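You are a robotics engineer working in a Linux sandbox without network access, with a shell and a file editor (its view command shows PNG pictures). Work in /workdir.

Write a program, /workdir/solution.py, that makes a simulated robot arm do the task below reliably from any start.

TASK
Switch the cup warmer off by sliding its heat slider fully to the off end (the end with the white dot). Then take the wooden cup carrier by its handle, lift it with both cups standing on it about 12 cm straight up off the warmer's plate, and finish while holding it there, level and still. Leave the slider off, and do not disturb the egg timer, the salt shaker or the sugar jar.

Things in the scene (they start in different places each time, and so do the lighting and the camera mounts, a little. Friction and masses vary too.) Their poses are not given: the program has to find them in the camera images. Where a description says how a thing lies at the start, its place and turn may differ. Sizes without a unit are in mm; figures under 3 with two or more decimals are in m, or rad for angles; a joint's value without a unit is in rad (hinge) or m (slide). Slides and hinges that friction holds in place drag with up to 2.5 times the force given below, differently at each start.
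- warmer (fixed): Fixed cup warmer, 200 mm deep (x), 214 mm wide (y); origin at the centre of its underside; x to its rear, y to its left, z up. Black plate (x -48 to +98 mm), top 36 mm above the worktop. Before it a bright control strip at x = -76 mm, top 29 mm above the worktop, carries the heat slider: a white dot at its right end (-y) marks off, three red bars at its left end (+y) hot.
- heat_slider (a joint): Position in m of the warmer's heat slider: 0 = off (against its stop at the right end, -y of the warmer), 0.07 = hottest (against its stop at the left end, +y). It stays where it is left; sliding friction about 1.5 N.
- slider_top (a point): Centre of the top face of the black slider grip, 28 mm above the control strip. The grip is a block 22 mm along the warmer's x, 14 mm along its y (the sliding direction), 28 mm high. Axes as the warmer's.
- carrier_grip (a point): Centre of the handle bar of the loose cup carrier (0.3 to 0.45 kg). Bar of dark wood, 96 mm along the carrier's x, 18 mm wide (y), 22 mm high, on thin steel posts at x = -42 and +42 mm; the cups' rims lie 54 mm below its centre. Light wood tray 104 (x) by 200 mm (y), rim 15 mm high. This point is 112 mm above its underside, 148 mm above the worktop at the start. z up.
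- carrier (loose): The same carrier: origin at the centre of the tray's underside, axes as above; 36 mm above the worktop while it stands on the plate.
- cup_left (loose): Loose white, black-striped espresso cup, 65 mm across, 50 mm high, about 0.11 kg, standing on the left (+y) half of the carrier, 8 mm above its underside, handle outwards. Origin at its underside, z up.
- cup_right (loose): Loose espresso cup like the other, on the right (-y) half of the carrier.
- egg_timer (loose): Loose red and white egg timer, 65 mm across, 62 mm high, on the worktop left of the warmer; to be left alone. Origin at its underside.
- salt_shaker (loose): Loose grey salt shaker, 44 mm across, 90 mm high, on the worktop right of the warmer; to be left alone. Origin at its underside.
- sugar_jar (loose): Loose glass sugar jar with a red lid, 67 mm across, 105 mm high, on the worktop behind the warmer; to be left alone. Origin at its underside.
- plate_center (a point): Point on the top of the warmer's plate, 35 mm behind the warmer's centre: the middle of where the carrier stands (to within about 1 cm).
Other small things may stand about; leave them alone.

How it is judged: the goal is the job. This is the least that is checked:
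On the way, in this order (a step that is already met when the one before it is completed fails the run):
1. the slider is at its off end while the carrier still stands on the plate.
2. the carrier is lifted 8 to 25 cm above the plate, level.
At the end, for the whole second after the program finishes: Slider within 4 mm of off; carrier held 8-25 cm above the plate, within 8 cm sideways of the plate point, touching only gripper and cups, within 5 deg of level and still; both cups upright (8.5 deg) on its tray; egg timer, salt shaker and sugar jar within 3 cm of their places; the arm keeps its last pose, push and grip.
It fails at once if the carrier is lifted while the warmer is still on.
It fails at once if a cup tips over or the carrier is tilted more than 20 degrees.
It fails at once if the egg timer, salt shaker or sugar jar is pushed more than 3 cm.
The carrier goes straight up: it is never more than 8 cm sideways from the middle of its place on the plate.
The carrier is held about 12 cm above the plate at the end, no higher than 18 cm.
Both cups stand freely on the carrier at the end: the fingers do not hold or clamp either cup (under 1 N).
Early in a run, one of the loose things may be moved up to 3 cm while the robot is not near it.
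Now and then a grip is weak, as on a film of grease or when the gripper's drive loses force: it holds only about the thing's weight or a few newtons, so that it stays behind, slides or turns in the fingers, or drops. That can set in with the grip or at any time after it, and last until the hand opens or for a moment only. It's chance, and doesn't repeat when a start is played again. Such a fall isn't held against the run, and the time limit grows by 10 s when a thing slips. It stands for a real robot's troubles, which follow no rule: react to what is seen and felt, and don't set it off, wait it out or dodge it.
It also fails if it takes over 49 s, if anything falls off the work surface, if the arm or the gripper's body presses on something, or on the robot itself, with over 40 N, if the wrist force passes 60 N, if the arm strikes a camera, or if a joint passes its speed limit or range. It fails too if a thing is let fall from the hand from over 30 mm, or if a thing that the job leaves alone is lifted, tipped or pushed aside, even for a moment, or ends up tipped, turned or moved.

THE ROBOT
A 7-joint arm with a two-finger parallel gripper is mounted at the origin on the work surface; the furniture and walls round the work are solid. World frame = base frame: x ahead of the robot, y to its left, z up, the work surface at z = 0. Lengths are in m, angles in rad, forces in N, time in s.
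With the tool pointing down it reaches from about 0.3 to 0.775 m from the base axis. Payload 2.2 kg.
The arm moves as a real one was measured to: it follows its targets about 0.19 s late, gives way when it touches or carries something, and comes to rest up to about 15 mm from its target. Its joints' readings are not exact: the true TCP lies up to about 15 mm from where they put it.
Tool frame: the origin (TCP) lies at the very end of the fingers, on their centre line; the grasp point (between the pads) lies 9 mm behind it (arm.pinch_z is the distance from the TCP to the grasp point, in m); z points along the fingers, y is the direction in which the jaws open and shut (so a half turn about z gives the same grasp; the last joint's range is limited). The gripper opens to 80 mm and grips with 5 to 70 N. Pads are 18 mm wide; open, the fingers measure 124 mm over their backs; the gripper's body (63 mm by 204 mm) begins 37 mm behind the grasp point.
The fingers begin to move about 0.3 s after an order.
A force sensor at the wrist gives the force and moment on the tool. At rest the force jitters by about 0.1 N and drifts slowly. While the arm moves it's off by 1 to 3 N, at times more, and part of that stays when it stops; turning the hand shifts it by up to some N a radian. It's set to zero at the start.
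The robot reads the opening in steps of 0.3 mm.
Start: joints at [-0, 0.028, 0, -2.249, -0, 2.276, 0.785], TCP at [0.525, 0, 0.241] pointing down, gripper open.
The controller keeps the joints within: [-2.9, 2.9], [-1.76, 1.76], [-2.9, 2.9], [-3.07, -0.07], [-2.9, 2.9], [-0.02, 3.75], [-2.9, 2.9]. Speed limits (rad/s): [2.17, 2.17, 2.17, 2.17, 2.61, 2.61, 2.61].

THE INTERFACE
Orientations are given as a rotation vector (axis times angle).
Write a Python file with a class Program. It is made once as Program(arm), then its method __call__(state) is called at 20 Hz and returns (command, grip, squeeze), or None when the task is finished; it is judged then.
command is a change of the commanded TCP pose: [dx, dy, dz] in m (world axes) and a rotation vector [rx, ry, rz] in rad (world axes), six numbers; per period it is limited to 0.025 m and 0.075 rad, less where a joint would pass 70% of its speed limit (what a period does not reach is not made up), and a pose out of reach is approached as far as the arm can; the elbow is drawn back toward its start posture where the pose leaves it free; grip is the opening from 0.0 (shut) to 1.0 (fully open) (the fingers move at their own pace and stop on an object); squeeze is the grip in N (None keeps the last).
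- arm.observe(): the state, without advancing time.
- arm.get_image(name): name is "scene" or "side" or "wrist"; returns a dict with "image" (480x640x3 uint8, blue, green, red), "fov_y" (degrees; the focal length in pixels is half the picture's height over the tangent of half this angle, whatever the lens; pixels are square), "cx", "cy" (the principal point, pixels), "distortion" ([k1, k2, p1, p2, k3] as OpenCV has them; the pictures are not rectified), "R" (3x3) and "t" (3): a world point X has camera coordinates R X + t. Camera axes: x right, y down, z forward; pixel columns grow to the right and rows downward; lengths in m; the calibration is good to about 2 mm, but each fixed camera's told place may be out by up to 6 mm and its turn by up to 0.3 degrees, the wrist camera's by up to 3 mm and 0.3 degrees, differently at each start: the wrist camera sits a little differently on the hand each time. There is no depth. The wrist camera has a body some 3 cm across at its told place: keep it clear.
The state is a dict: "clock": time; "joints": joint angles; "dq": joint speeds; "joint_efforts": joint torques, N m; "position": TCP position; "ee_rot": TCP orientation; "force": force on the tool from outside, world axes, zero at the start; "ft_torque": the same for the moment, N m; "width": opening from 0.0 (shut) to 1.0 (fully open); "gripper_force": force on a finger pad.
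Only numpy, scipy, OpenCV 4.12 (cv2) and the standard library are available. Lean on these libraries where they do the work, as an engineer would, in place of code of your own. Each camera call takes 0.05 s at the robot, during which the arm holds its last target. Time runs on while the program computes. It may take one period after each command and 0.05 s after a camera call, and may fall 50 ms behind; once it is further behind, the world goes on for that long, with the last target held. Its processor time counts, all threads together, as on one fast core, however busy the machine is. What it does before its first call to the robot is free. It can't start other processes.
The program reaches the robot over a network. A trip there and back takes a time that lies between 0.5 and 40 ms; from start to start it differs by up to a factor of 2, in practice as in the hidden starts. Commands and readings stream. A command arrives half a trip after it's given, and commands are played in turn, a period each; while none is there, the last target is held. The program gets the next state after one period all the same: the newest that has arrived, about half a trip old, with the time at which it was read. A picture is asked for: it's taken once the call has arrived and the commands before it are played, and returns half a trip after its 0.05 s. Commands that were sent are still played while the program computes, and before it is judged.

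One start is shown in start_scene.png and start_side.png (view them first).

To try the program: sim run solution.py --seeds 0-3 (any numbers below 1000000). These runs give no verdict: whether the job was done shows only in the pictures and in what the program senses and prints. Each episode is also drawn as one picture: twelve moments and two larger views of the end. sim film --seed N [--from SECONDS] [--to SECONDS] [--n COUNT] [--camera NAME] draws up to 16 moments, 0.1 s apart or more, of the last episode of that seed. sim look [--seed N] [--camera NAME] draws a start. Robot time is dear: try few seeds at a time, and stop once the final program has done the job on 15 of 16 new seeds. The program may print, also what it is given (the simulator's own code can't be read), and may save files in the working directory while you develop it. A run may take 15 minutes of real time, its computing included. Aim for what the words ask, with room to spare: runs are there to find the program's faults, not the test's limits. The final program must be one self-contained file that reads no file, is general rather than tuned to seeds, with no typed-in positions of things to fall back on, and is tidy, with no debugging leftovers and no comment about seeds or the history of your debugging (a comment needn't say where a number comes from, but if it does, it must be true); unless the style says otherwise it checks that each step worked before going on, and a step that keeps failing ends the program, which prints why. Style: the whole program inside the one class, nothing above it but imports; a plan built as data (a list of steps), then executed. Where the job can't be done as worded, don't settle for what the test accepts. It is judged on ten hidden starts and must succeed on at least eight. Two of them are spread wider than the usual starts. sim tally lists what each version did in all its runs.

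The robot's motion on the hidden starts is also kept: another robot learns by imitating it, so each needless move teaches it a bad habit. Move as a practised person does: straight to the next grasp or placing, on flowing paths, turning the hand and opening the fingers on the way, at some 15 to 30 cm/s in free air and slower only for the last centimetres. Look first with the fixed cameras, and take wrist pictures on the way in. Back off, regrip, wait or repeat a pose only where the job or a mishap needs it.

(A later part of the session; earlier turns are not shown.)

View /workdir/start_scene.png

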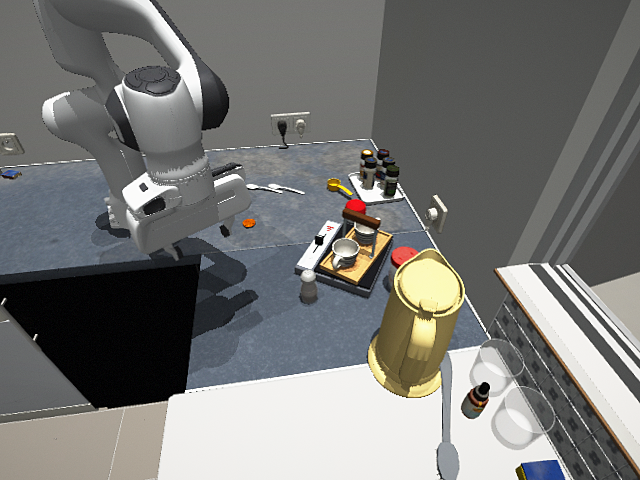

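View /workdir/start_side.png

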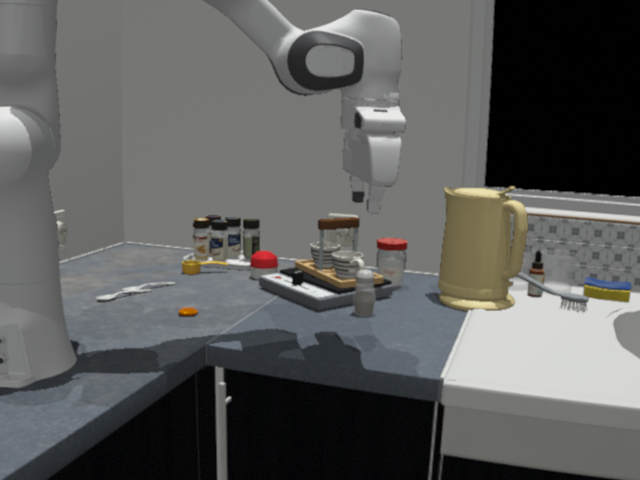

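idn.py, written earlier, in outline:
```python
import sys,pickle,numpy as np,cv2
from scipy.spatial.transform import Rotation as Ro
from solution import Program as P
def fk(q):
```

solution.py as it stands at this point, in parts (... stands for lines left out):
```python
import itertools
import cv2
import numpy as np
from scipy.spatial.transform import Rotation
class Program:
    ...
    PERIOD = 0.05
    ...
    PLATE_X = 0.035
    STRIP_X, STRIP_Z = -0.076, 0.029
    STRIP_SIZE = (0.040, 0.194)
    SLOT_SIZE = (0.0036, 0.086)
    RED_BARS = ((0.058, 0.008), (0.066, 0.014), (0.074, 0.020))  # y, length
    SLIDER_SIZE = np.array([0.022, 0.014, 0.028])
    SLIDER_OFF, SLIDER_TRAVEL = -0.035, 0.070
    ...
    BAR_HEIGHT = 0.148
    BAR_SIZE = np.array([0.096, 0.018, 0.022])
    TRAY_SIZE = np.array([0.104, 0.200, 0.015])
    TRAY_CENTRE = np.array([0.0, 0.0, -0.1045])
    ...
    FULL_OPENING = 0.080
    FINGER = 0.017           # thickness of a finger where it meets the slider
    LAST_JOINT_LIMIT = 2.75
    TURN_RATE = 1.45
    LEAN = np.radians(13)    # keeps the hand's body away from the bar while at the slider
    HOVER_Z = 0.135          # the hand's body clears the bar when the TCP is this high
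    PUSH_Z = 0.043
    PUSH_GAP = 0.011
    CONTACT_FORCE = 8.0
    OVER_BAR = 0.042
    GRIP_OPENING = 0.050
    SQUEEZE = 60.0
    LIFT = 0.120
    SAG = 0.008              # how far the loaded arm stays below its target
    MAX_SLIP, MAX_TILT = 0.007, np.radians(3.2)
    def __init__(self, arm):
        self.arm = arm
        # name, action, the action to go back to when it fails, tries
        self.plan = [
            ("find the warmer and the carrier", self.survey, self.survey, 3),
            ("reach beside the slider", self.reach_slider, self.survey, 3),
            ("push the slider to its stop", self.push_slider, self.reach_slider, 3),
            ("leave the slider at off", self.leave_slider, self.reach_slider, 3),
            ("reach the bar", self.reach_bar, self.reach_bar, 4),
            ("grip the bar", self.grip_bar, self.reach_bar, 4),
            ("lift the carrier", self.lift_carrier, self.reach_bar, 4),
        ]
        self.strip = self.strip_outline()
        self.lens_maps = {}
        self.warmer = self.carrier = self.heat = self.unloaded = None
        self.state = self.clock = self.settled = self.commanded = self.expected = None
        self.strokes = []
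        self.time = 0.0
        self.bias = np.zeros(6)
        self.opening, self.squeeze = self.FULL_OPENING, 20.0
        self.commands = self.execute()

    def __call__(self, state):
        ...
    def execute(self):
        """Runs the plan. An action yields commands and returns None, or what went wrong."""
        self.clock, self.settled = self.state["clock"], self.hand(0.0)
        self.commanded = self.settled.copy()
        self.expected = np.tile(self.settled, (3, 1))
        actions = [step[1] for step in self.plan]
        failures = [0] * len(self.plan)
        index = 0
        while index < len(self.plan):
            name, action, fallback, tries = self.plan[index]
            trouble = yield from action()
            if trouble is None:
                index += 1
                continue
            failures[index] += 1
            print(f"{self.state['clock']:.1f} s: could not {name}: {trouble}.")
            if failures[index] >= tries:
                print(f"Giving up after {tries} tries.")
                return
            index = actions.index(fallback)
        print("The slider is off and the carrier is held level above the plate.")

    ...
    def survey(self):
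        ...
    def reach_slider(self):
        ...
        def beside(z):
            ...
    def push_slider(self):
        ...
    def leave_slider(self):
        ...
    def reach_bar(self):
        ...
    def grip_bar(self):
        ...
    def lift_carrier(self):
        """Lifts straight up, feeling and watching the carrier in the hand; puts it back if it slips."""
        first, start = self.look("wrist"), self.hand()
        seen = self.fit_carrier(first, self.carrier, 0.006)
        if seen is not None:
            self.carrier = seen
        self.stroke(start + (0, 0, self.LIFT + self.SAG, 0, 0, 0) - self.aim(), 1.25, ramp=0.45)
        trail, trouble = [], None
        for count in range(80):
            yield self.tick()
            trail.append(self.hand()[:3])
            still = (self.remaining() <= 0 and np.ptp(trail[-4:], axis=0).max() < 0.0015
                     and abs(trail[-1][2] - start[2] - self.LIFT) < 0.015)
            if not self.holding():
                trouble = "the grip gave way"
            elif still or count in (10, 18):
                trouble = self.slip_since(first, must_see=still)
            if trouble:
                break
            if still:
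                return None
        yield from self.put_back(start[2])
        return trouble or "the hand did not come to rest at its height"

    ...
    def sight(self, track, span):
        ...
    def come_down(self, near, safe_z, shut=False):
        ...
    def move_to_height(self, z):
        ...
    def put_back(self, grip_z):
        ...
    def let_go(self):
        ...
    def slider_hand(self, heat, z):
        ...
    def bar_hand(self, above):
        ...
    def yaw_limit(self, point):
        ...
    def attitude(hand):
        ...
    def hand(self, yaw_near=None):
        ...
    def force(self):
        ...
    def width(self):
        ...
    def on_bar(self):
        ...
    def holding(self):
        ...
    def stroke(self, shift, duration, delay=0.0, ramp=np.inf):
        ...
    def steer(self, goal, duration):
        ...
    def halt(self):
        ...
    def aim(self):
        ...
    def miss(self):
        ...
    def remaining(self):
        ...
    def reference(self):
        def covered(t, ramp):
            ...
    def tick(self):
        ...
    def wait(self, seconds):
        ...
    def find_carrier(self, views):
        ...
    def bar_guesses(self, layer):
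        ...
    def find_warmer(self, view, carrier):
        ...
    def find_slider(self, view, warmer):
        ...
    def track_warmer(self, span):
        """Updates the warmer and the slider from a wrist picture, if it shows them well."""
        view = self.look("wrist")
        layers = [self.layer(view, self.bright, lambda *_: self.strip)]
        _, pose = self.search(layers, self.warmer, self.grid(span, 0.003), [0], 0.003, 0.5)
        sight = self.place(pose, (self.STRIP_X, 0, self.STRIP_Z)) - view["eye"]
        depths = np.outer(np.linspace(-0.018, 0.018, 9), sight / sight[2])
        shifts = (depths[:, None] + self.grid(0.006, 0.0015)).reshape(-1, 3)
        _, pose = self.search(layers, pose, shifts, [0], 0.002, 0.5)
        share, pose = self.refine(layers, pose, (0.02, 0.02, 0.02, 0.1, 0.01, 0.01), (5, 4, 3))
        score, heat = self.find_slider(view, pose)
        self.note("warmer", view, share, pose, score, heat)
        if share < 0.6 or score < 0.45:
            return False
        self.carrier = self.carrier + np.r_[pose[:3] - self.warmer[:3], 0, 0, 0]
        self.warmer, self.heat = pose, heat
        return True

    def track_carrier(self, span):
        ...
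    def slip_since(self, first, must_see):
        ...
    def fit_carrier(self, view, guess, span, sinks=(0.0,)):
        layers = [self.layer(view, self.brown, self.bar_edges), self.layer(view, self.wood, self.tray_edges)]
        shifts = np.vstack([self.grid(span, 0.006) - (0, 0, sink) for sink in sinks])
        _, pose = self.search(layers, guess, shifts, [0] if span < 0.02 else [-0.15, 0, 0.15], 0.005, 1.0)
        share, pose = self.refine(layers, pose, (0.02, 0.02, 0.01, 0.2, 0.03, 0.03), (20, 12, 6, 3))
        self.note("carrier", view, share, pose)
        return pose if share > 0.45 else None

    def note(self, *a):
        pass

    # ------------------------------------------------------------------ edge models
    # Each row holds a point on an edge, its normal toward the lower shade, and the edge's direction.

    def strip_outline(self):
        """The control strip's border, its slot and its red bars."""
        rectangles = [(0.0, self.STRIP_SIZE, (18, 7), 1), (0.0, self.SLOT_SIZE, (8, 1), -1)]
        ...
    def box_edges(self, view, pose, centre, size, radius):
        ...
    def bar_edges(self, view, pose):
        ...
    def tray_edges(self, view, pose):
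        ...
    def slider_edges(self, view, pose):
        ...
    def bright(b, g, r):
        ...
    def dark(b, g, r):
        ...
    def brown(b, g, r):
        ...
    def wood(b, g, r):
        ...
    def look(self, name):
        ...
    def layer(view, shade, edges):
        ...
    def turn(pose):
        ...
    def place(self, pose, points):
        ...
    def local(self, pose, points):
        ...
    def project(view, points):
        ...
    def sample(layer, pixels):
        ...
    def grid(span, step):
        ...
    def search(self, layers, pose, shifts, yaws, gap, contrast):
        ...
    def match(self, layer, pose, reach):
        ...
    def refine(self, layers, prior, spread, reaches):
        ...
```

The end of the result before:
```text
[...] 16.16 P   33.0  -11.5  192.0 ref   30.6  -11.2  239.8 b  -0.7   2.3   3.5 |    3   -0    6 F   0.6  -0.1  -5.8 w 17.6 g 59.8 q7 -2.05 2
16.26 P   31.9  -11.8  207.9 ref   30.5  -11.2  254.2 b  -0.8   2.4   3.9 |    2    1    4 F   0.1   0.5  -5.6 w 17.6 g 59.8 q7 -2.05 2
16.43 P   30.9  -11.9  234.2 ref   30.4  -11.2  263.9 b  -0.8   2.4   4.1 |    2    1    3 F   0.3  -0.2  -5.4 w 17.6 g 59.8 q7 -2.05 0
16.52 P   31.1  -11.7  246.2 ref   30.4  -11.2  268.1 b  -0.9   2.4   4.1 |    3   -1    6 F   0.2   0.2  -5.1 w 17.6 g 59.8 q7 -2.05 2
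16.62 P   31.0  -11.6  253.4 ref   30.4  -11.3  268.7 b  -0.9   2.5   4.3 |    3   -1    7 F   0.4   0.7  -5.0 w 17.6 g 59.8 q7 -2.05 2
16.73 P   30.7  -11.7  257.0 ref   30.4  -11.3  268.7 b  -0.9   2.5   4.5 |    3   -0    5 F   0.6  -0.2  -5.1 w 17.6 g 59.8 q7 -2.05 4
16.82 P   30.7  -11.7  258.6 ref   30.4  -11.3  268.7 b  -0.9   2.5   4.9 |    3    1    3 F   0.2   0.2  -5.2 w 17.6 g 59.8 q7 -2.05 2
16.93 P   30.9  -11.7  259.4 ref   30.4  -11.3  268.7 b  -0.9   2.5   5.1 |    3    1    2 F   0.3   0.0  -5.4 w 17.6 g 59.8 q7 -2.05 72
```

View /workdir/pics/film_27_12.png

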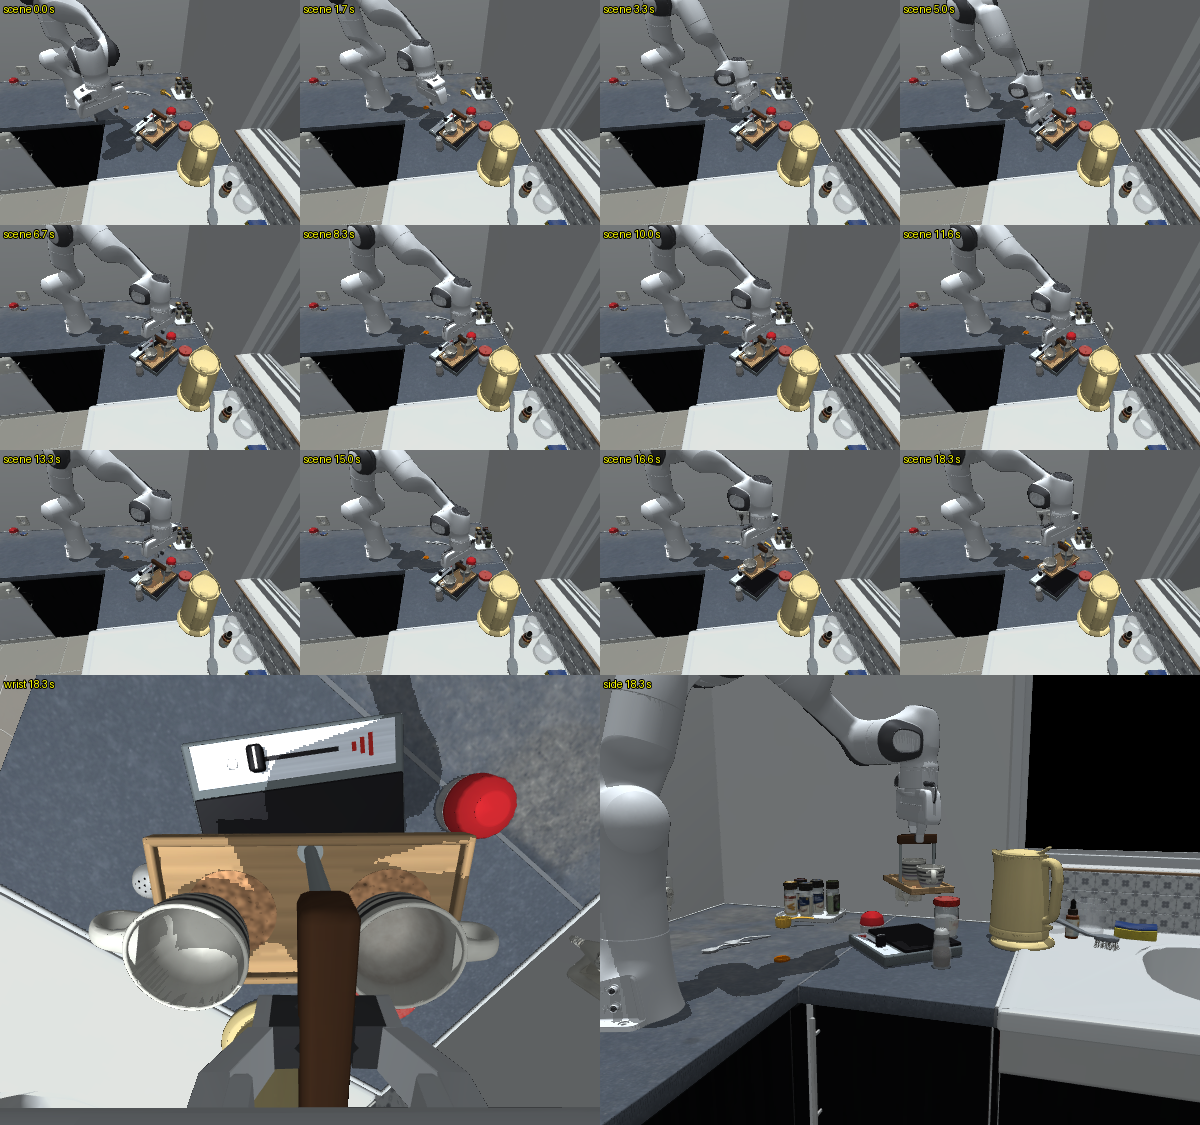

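```bash
cd /workdir; python3 - <<'E'
import re
s=open('solution.py').read()
def rep(a,b):
    global s
    assert s.count(a)==1,a; s=s.replace(a,b)
s=re.sub(r'        self\.note\(.*\n','',s)
rep("    def note(self, *a):\n        pass\n\n","")
rep('''        print("The slider is off and the carrier is held level above the plate.")''','''        print(f"Done: the slider reads {1000 * self.heat:.1f} mm from off, and the carrier is held level, "
              f"{1000 * self.lifted:.0f} mm above the plate.")''')
rep("self.heat = self.unloaded = None","self.heat = self.unloaded = self.lifted = None")
rep("""            still = (self.remaining() <= 0 and np.ptp(trail[-4:], axis=0).max() < 0.0015
                     and abs(trail[-1][2] - start[2] - self.LIFT) < 0.015)""","""            self.lifted = trail[-1][2] - start[2]
            still = (self.remaining() <= 0 and np.ptp(trail[-4:], axis=0).max() < 0.0015
                     and abs(self.lifted - self.LIFT) < 0.015)""")
rep("        score, heat = self.find_slider(view, pose)","        slider_share, heat = self.find_slider(view, pose)")
rep("or score < 0.45","or slider_share < 0.45")
open('solution.py','w').write(s)
E
cat > ext.py <<'E'
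from idn import *
class A: pinch_z=.0088
q0=np.array([0,.028,0,-2.249,0,2.276,.785])
for wx,wy,yaw in [(.40,.12,.75),(.40,.12,.05),(.38,.35,.05),(.38,.35,.8),(.63,.1,.75),(.62,.36,.05),(.48,.18,.56)]:
    p=P(A());p.warmer=np.array([wx,wy,0,yaw,0,0]);p.carrier=np.r_[p.place(p.warmer,(.035,0,.148)),yaw+.2,0,0]
    W=[np.array([.525,0,.241,0,0,0]),p.slider_hand(.08,.135),p.slider_hand(.08,.043),p.slider_hand(0,.043),p.slider_hand(0,.17),p.bar_hand(.04),p.bar_hand(0),p.bar_hand(.128)]
    q=q0.copy();Q=[]
    for a,b in zip(W,W[1:]):
        for u in np.linspace(0,1,20):
            h=a+(b-a)*u;q=ik(q,h,q0);J=fk(q)[2];q=ik(q+(np.eye(7)-np.linalg.pinv(J)@J)@(q0-q)*.1,h,q0);Q.append(q)
    Q=np.array(Q);print(wx,wy,yaw,'q4min %.2f q6max %.2f q7min %.2f'%(Q[:,3].min(),Q[:,5].max(),Q[:,6].min()),'yaw short',round(yaw+np.pi-W[3][3],2),round(yaw+.2+np.pi-W[6][3],2))
E
python3 ext.py; sed -n 1,420p solution.py
```

```text
0.4 0.12 0.75 q4min -3.09 q6max 3.43 q7min -3.04 yaw short 0.18 0.23
0.4 0.12 0.05 q4min -3.02 q6max 3.14 q7min -2.34 yaw short 0.0 0.0
0.38 0.35 0.05 q4min -2.65 q6max 2.86 q7min -1.87 yaw short 0.0 0.0
0.38 0.35 0.8 q4min -2.76 q6max 3.08 q7min -2.44 yaw short 0.0 0.0
0.63 0.1 0.75 q4min -2.41 q6max 2.88 q7min -2.83 yaw short 0.29 0.37
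0.62 0.36 0.05 q4min -2.27 q6max 2.67 q7min -1.95 yaw short 0.0 0.0
0.48 0.18 0.56 q4min -2.78 q6max 3.17 q7min -2.70 yaw short 0.0 0.0
import itertools

import cv2
import numpy as np
from scipy.spatial.transform import Rotation


class Program:
    """Pushes the warmer's slider to off with the shut fingers, then lifts the carrier by its bar.

    Things are found by fitting their edges to the pictures: roughly with the fixed cameras, then
    with the wrist camera, which puts them in the frame of the arm's own readings.
    A thing's pose is (x, y, z, yaw, pitch, roll); the carrier's origin is the centre of its bar.
    A hand pose is (x, y, z, yaw, lean about x, lean about y), pointing down.
    """

    PERIOD = 0.05

    # The warmer, in its own frame.
    PLATE_X = 0.035
    STRIP_X, STRIP_Z = -0.076, 0.029
    STRIP_SIZE = (0.040, 0.194)
    SLOT_SIZE = (0.0036, 0.086)
    RED_BARS = ((0.058, 0.008), (0.066, 0.014), (0.074, 0.020))  # y, length
    SLIDER_SIZE = np.array([0.022, 0.014, 0.028])
    SLIDER_OFF, SLIDER_TRAVEL = -0.035, 0.070

    # The carrier.
    BAR_HEIGHT = 0.148
    BAR_SIZE = np.array([0.096, 0.018, 0.022])
    TRAY_SIZE = np.array([0.104, 0.200, 0.015])
    TRAY_CENTRE = np.array([0.0, 0.0, -0.1045])

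    # The hand and its moves.
    FULL_OPENING = 0.080
    FINGER = 0.017           # thickness of a finger where it meets the slider
    LAST_JOINT_LIMIT = 2.75
    TURN_RATE = 1.45
    LEAN = np.radians(13)    # keeps the hand's body away from the bar while at the slider
    HOVER_Z = 0.135          # the hand's body clears the bar when the TCP is this high
    PUSH_Z = 0.043
    PUSH_GAP = 0.011
    CONTACT_FORCE = 8.0
    OVER_BAR = 0.042
    GRIP_OPENING = 0.050
    SQUEEZE = 60.0
    LIFT = 0.120
    SAG = 0.008              # how far the loaded arm stays below its target
    MAX_SLIP, MAX_TILT = 0.007, np.radians(3.2)

    def __init__(self, arm):
        self.arm = arm
        # name, action, the action to go back to when it fails, tries
        self.plan = [
            ("find the warmer and the carrier", self.survey, self.survey, 3),
            ("reach beside the slider", self.reach_slider, self.survey, 3),
            ("push the slider to its stop", self.push_slider, self.reach_slider, 3),
            ("leave the slider at off", self.leave_slider, self.reach_slider, 3),
            ("reach the bar", self.reach_bar, self.reach_bar, 4),
            ("grip the bar", self.grip_bar, self.reach_bar, 4),
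            ("lift the carrier", self.lift_carrier, self.reach_bar, 4),
        ]
        self.strip = self.strip_outline()
        self.lens_maps = {}
        self.warmer = self.carrier = self.heat = self.unloaded = self.lifted = None
        self.state = self.clock = self.settled = self.commanded = self.expected = None
        self.strokes = []
        self.time = 0.0
        self.bias = np.zeros(6)
        self.opening, self.squeeze = self.FULL_OPENING, 20.0
        self.commands = self.execute()

    def __call__(self, state):
        self.state = state
        return next(self.commands, None)

    def execute(self):
        """Runs the plan. An action yields commands and returns None, or what went wrong."""
        self.clock, self.settled = self.state["clock"], self.hand(0.0)
        self.commanded = self.settled.copy()
        self.expected = np.tile(self.settled, (3, 1))
        actions = [step[1] for step in self.plan]
        failures = [0] * len(self.plan)
        index = 0
        while index < len(self.plan):
            name, action, fallback, tries = self.plan[index]
            trouble = yield from action()
            if trouble is None:
                index += 1
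                continue
            failures[index] += 1
            print(f"{self.state['clock']:.1f} s: could not {name}: {trouble}.")
            if failures[index] >= tries:
                print(f"Giving up after {tries} tries.")
                return
            index = actions.index(fallback)
        print(f"Done: the slider reads {1000 * self.heat:.1f} mm from off, and the carrier is held level, "
              f"{1000 * self.lifted:.0f} mm above the plate.")

    # ------------------------------------------------------------------ steps

    def survey(self):
        views = [self.look("scene"), self.look("side")]
        carrier = self.find_carrier(views)
        warmer = None if carrier is None else self.find_warmer(views[0], carrier)
        if warmer is None:
            yield from self.wait(0.3)
            return "the fixed cameras do not show the " + ("carrier" if carrier is None else "warmer")
        self.carrier, self.warmer = carrier, warmer
        self.heat = self.find_slider(views[0], warmer)[1]
        return None

    def reach_slider(self):
        """Comes down on the slider's hot side, turned so that the wrist camera is away from the bar."""
        def beside(z):
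            return self.slider_hand(self.heat + self.PUSH_GAP, z)

        self.opening, self.squeeze = 0.0, 20.0
        shift = beside(self.HOVER_Z) - self.aim()
        duration = max(abs(shift[3]) / self.TURN_RATE + 0.3, np.linalg.norm(shift[:3]) / 0.18, 0.7)
        self.stroke(shift * (0, 0, 0, 1, 0, 0), duration, ramp=0.3)
        self.stroke(shift * (1, 1, 0, 0, 1, 1), duration - 0.2, ramp=0.5)
        self.stroke(shift * (0, 0, 1, 0, 0, 0), duration, delay=0.25, ramp=0.7)
        yield from self.wait(duration - 0.3)
        if not (yield from self.sight(self.track_warmer, 0.033)):
            return "the wrist camera does not show the slider"
        self.steer(beside(self.HOVER_Z), 0.5)
        self.stroke(beside(self.PUSH_Z) - self.aim(), 0.9)
        yield from self.wait(0.4)
        if self.track_warmer(0.006):
            self.steer(beside(self.PUSH_Z), 0.4)
        return (yield from self.come_down(0.013, self.HOVER_Z))

    def push_slider(self):
        """Pushes to where the stop should be, and creeps on until it is felt."""
        toward_off = -self.turn(self.warmer)[:, 1]
        goal, free, bias = self.slider_hand(-0.001, self.PUSH_Z), self.force(), self.bias
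        duration = 0.35 + np.linalg.norm((goal - self.aim())[:3]) / 0.11
        self.stroke(goal - self.aim(), duration, ramp=0.35)
        self.stroke(np.r_[0.026 * toward_off, 0, 0, 0], 1.0, delay=duration - 0.25, ramp=0.2)
        trouble = "no stop was felt"
        for _ in range(round((duration + 1.4) / self.PERIOD)):
            yield self.tick()
            push = (free - self.force()) @ toward_off
            left = (goal - self.hand())[:3] @ toward_off
            if push > self.CONTACT_FORCE * (1 if left < 0.010 else 2):
                trouble = None if left < 0.010 else f"it is stuck {1000 * left:.0f} mm early"
                break
        self.halt()
        self.bias = bias
        self.stroke(self.slider_hand(0.008, self.PUSH_Z) - self.aim() if trouble is None
                    else np.r_[-0.015 * toward_off, 0, 0, 0], 0.25)
        if trouble:
            yield from self.move_to_height(self.HOVER_Z)
        return trouble

    def leave_slider(self):
        """Swings up and over the bar with the fingers opening, checking the slider on the way."""
        self.stroke((0, 0, self.bar_hand(self.OVER_BAR)[2] - self.aim()[2], 0, 0, 0), 0.95, ramp=0.35)
        yield from self.wait(0.3)
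        self.opening = self.GRIP_OPENING
        self.stroke(self.bar_hand(self.OVER_BAR) - self.aim(), 0.95, delay=0.15)
        yield from self.wait(0.45)
        if not (yield from self.sight(self.track_warmer, 0.009)):
            trouble = "the wrist camera does not show it"
        elif self.heat > 0.003:
            trouble = f"it stands {1000 * self.heat:.0f} mm from off"
        else:
            return None
        yield from self.wait(self.remaining())
        return trouble

    def reach_bar(self):
        """Lines the open fingers up with the bar and comes down astride it."""
        yield from self.wait(self.remaining() - 0.25)
        if not (yield from self.sight(self.track_carrier, 0.048)):
            yield from self.move_to_height(self.aim()[2] + 0.02)
            return "the wrist camera does not show it"
        shift = self.bar_hand(0.0) - self.aim()
        self.steer(self.aim() + shift * (1, 1, 0, 1, 1, 1), 0.4)
        self.stroke(shift * (0, 0, 1, 0, 0, 0), 0.5 + abs(shift[2]) / 0.15, delay=max(self.remaining() - 0.35, 0))
        yield from self.wait(self.remaining() - 0.3)
        if self.track_carrier(0.006):
            self.steer(self.bar_hand(0.0), 0.3)
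        return (yield from self.come_down(0.012, self.bar_hand(self.OVER_BAR)[2], shut=True))

    def grip_bar(self):
        self.opening, self.squeeze = 0.0, self.SQUEEZE
        self.unloaded = self.force()
        shut_for = 0
        for _ in range(30):
            yield self.tick()
            if self.holding():
                return None
            shut_for += self.width() < self.BAR_SIZE[1] + 0.004
            if shut_for > 3:
                break
        trouble = f"the fingers are {1000 * self.width():.0f} mm apart and press with {self.state['gripper_force']:.0f} N"
        yield from self.let_go()
        return trouble

    def lift_carrier(self):
        """Lifts straight up, feeling and watching the carrier in the hand; puts it back if it slips."""
        first, start = self.look("wrist"), self.hand()
        seen = self.fit_carrier(first, self.carrier, 0.006)
        if seen is not None:
            self.carrier = seen
        self.stroke(start + (0, 0, self.LIFT + self.SAG, 0, 0, 0) - self.aim(), 1.25, ramp=0.45)
        trail, trouble = [], None
        for count in range(80):
            yield self.tick()
            trail.append(self.hand()[:3])
            self.lifted = trail[-1][2] - start[2]
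            still = (self.remaining() <= 0 and np.ptp(trail[-4:], axis=0).max() < 0.0015
                     and abs(self.lifted - self.LIFT) < 0.015)
            if not self.holding():
                trouble = "the grip gave way"
            elif still or count in (10, 18):
                trouble = self.slip_since(first, must_see=still)
            if trouble:
                break
            if still:
                return None
        yield from self.put_back(start[2])
        return trouble or "the hand did not come to rest at its height"

    # ------------------------------------------------------------------ parts of steps

    def sight(self, track, span):
        """Takes wrist pictures, moving on, until one gives a good fit."""
        for _ in range(4):
            if track(span):
                return True
            yield from self.wait(0.15)
        return False

    def come_down(self, near, safe_z, shut=False):
        """Plays the strokes until the hand is `near` their end; backs up to `safe_z` if it can't.

        The fingers are slow to start, so with `shut` they get their order just before the end.
        """
        free, trouble = self.force(), "the hand did not get there"
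        for _ in range(round((self.remaining() + 1.5) / self.PERIOD)):
            if shut and self.remaining() < 0.15 and np.linalg.norm(self.miss()[:2]) < 0.008:
                self.opening, self.squeeze = 0.0, self.SQUEEZE
            yield self.tick()
            if (self.force() - free)[2] > self.CONTACT_FORCE:
                trouble = "the fingers met something on the way down"
                break
            if self.remaining() <= 0 and np.linalg.norm(self.miss()[:3]) < near:
                return None
        self.halt()
        if shut:
            yield from self.let_go()
        yield from self.move_to_height(safe_z)
        return trouble

    def move_to_height(self, z):
        rise = z - self.aim()[2]
        self.stroke((0, 0, rise, 0, 0, 0), 0.45 + abs(rise) / 0.2)
        yield from self.wait(self.remaining())

    def put_back(self, grip_z):
        """Lowers the carrier until the plate takes it, and opens; if it has left the fingers, keeps above it."""
        self.halt()
        height = max(self.aim()[2] - grip_z, 0.0)
        slow = min(height, 0.020)  # it may hang this much lower than it was gripped
        self.stroke((0, 0, slow - height, 0, 0, 0), 0.3 + (height - slow) / 0.15)
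        self.stroke((0, 0, -slow - 0.008, 0, 0, 0), 0.15 + (slow + 0.008) / 0.04,
                    delay=(height - slow) / 0.15 + 0.05, ramp=0.15)
        for _ in range(round((self.remaining() + 0.5) / self.PERIOD)):
            down = max(self.hand()[2], self.reference()[2]) < grip_z + 0.002
            landed = self.hand()[2] > self.reference()[2] and (self.force() - self.unloaded)[2] > 4.0
            if down or landed or not self.on_bar():
                break
            yield self.tick()
        self.halt()
        if not self.on_bar():
            self.stroke((0, 0, max(self.bar_hand(self.OVER_BAR)[2] - self.aim()[2], 0.0), 0, 0, 0), 0.2)
        yield from self.let_go()

    def let_go(self):
        self.opening = self.GRIP_OPENING
        for _ in range(24):
            yield self.tick()
            if self.width() > self.GRIP_OPENING - 0.012:
                break

    # ------------------------------------------------------------------ hand poses

    def slider_hand(self, heat, z):
        """The shut fingers against the hot side of a slider that stands at `heat`."""
        y = self.SLIDER_OFF + heat + self.SLIDER_SIZE[1] / 2 + self.FINGER
        point = self.place(self.warmer, (self.STRIP_X + 0.002, y, z))
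        yaw = min(self.warmer[3] + np.pi, self.yaw_limit(point))
        return np.r_[point, yaw, -self.LEAN * self.turn(self.warmer)[:2, 1]]

    def bar_hand(self, above):
        """The pads just below the bar's middle, raised by `above`."""
        point = self.carrier[:3] + (0, 0, above - self.arm.pinch_z - 0.002)
        return np.r_[point, min(self.carrier[3] + np.pi, self.yaw_limit(point)), 0, 0]

    def yaw_limit(self, point):
        """The largest yaw that the last joint allows the hand at a point."""
        return np.arctan2(point[1], point[0]) + np.pi / 4 + self.LAST_JOINT_LIMIT

    @staticmethod
    def attitude(hand):
        return Rotation.from_rotvec((hand[4], hand[5], 0)) * Rotation.from_euler("ZX", (hand[3], np.pi))

    def hand(self, yaw_near=None):
        """The hand's pose as the arm reads it."""
        yaw_near = self.reference()[3] if yaw_near is None else yaw_near
        attitude = Rotation.from_rotvec(self.state["ee_rot"])
        lean = Rotation.align_vectors(attitude.apply((0, 0, 1)), (0, 0, -1))[0]
        x_axis = (lean.inv() * attitude).apply((1, 0, 0))
        yaw = yaw_near + (np.arctan2(x_axis[1], x_axis[0]) - yaw_near + np.pi) % (2 * np.pi) - np.pi
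        return np.r_[self.state["position"], yaw, lean.as_rotvec()[:2]]

    def force(self):
        return np.array(self.state["force"], float)

    def width(self):
        return self.state["width"] * self.FULL_OPENING

    def on_bar(self):
        return abs(self.width() - self.BAR_SIZE[1]) < 0.004

    def holding(self):
        return self.on_bar() and self.state["gripper_force"] > 0.7 * self.SQUEEZE

    # ------------------------------------------------------------------ motion

    def stroke(self, shift, duration, delay=0.0, ramp=np.inf):
        """Adds a smooth move to those under way; overlapping strokes make a flowing path."""
        self.strokes.append((np.array(shift, float), self.time + delay, duration, min(ramp, duration / 2)))

    def steer(self, goal, duration):
        """Bends the path so that it ends at `goal`."""
        shift = goal - self.aim()
        self.stroke(shift, max(duration, np.linalg.norm(shift[:3]) / 0.06, abs(shift[3]) / 0.5))

    def halt(self):
        self.settled, self.strokes = self.reference(), []

    def aim(self):
        return self.settled + sum(stroke[0] for stroke in self.strokes)

    def miss(self):
        return self.aim() - self.hand()

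    def remaining(self):
        return max([start + duration - self.time - 1e-6 for _, start, duration, _ in self.strokes], default=0.0)

    def reference(self):
        def covered(t, ramp):
            u = min(max(t / ramp, 0.0), 1.0)
            return ramp * (u - np.sin(np.pi * u) / np.pi) / 2 + max(t - ramp, 0.0)

        pose = self.settled.copy()
        for shift, start, duration, ramp in self.strokes:
            t = self.time - start
            pose += shift * (covered(t, ramp) - covered(t - duration + ramp, ramp)) / (duration - ramp)
        return pose

    def tick(self):
        """The next command: the reference, plus feedback on how far the arm is off its usual lag."""
        periods = max(round((self.state["clock"] - self.clock) / self.PERIOD), 1)
        self.clock = self.state["clock"]
        for _ in range(min(periods, 20)):
            self.expected[1] += 0.33 * (self.expected[0] - self.expected[1])
            self.expected[2] += 0.42 * (self.expected[1] - self.expected[2])
            self.expected[0] = self.reference()
        limit = np.array([0.010, 0.010, 0.010, 0.0, 0.025, 0.025])
        error = np.clip(self.expected[2] - self.hand(), -limit, limit)
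        self.bias = np.clip(self.bias + 0.03 * error, -limit, limit)
        self.time += self.PERIOD
        step = self.reference() + 0.7 * error + self.bias - self.commanded
        step[:3] /= max(1.0, np.linalg.norm(step[:3]) / 0.024)
        step[3:] /= max(1.0, np.linalg.norm(step[3:]) / 0.0745)
        turn = self.attitude(self.commanded + step) * self.attitude(self.commanded).inv()
        self.commanded += step
        return np.r_[step[:3], turn.as_rotvec()], self.opening / self.FULL_OPENING, self.squeeze

    def wait(self, seconds):
        for _ in range(round(seconds / self.PERIOD)):
            yield self.tick()

    # ------------------------------------------------------------------ finding things

    def find_carrier(self, views):
        """Tries the largest brown patches as the bar: those of the first view, failing that of the next."""
        bars = [self.layer(view, self.brown, self.bar_edges) for view in views]
        shifts, yaws = self.grid(0.018, 0.006), np.radians(np.arange(-72, 73, 12))
        for layer in bars:
            found = [self.search(bars, guess, shifts, yaws, 0.007, 1.0) for guess in self.bar_guesses(layer)]
            score, pose = max(found, key=lambda item: item[0], default=(0.0, None))
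            if score > 0.4:
                break
        else:
            return None
        trays = [self.layer(view, self.wood, self.tray_edges) for view in views]
        share, pose = self.refine(bars + trays, pose, (0.02, 0.02, 0.001, 0.3, 0.002, 0.002), (8, 5, 3))
        return pose if share > 0.3 else None

    def bar_guesses(self, layer):
        mask = cv2.morphologyEx((layer["shade"] > 0.5).astype(np.uint8), cv2.MORPH_OPEN, np.ones((4, 4)))
        _, _, stats, centres = cv2.connectedComponentsWithStats(mask)
        for centre in centres[1:][np.argsort(-stats[1:, cv2.CC_STAT_AREA])[:4]]:
            ray = np.linalg.solve(layer["P"][:, :3], np.r_[centre, 1])
            point = layer["eye"] + ray * (self.BAR_HEIGHT - layer["eye"][2]) / ray[2]
            yield np.r_[point, np.arctan2(point[1], point[0]), 0, 0]

    def find_warmer(self, view, carrier):
        layers = [self.layer(view, self.bright, lambda *_: self.strip)]
        guess = np.r_[self.place(carrier, (-self.PLATE_X, 0, 0))[:2], 0, carrier[3], 0, 0]
        _, pose = self.search(layers, guess, self.grid(0.044, 0.004), np.radians(np.arange(-24, 25, 3)), 0.004, 0.5)
        _, pose = self.search(layers, pose, self.grid(0.016, 0.002), np.radians([-1.5, 0, 1.5]), 0.0025, 0.3)
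        share, pose = self.refine(layers, pose, (0.01, 0.01, 0.0005, 0.1, 0.002, 0.002), (3, 2))
        return pose if share > 0.45 else None
```

```bash
cd /workdir; python3 - <<'E'
s=open('solution.py').read()
def rep(a,b):
    global s
    assert s.count(a)==1,a; s=s.replace(a,b)
rep("yaw = min(self.warmer[3] + np.pi, self.yaw_limit(point))","yaw = min(self.warmer[3] + np.pi, self.yaw_limit(point) - 0.1)  # leaning turns the last joint too")
rep("""        self.stroke(beside(self.PUSH_Z) - self.aim(), 0.9)
        yield from self.wait(0.4)
""","""        self.stroke(beside(self.PUSH_Z) - self.aim(), 0.9, delay=max(self.remaining() - 0.55, 0))
        yield from self.wait(self.remaining() - 0.5)
""")
rep("""    def __init__(self, arm):""","""    def __init__(self, arm):""")
rep("self.warmer = self.carrier = self.heat = self.unloaded = self.lifted = None","""self.warmer = self.carrier = None
        self.heat = None         # the slider's distance from off
        self.unloaded = None     # the wrist force just before the grip
        self.lifted = None       # how far the hand has risen since the grip""")
open('solution.py','w').write(s)
E
sim run solution.py --seeds 100-107
```

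```text
seed 100: ran (10.42 s)
  peaks (forces smoothed over 0.04 s; joint_speed as a share of its limit): {'wrist_N': 11.91, 'joint_speed': 0.53}
  printed:
    Done: the slider reads 1.8 mm from off, and the carrier is held level, 119 mm above the plate.
seed 101: ran (10.88 s)
  peaks (forces smoothed over 0.04 s; joint_speed as a share of its limit): {'wrist_N': 12.18, 'joint_speed': 0.61}
  printed:
    Done: the slider reads 0.7 mm from off, and the carrier is held level, 116 mm above the plate.
seed 102: ran (10.9 s, 0.06 s of it while the program computed)
  peaks (forces smoothed over 0.04 s; joint_speed as a share of its limit): {'wrist_N': 11.2, 'joint_speed': 0.57}
  printed:
    Done: the slider reads 0.6 mm from off, and the carrier is held level, 120 mm above the plate.
seed 103: ran (10.58 s)
  peaks (forces smoothed over 0.04 s; joint_speed as a share of its limit): {'wrist_N': 7.16, 'joint_speed': 0.55}
  printed:
    Done: the slider reads 0.7 mm from off, and the carrier is held level, 119 mm above the plate.
seed 104: ran (10.63 s, 0.07 s of it while the program computed)
  peaks (forces smoothed over 0.04 s; joint_speed as a share of its limit): {'wrist_N': 10.53, 'joint_speed': 0.55}
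  printed:
    Done: the slider reads 0.6 mm from off, and the carrier is held level, 115 mm above the plate.
seed 105: ran (10.72 s)
  peaks (forces smoothed over 0.04 s; joint_speed as a share of its limit): {'wrist_N': 11.65, 'joint_speed': 0.6}
  printed:
    Done: the slider reads 0.7 mm from off, and the carrier is held level, 117 mm above the plate.
seed 106: ran (10.86 s)
  peaks (forces smoothed over 0.04 s; joint_speed as a share of its limit): {'wrist_N': 11.69, 'joint_speed': 0.6}
  printed:
    Done: the slider reads 0.5 mm from off, and the carrier is held level, 118 mm above the plate.
seed 107: ran (10.73 s)
  peaks (forces smoothed over 0.04 s; joint_speed as a share of its limit): {'wrist_N': 12.26, 'joint_speed': 0.52}
  printed:
    Done: the slider reads -0.0 mm from off, and the carrier is held level, 117 mm above the plate.
seed 100 drawn, picture: /workdir/pics/film_35_100.png
seed 101 drawn, picture: /workdir/pics/film_35_101.png
seed 102 drawn, picture: /workdir/pics/film_35_102.png
seed 103 drawn, picture: /workdir/pics/film_35_103.png
seed 104 drawn, picture: /workdir/pics/film_35_104.png
seed 105 drawn, picture: /workdir/pics/film_35_105.png
seed 106 drawn, picture: /workdir/pics/film_35_106.png
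seed 107 drawn, picture: /workdir/pics/film_35_107.png
8 run
```

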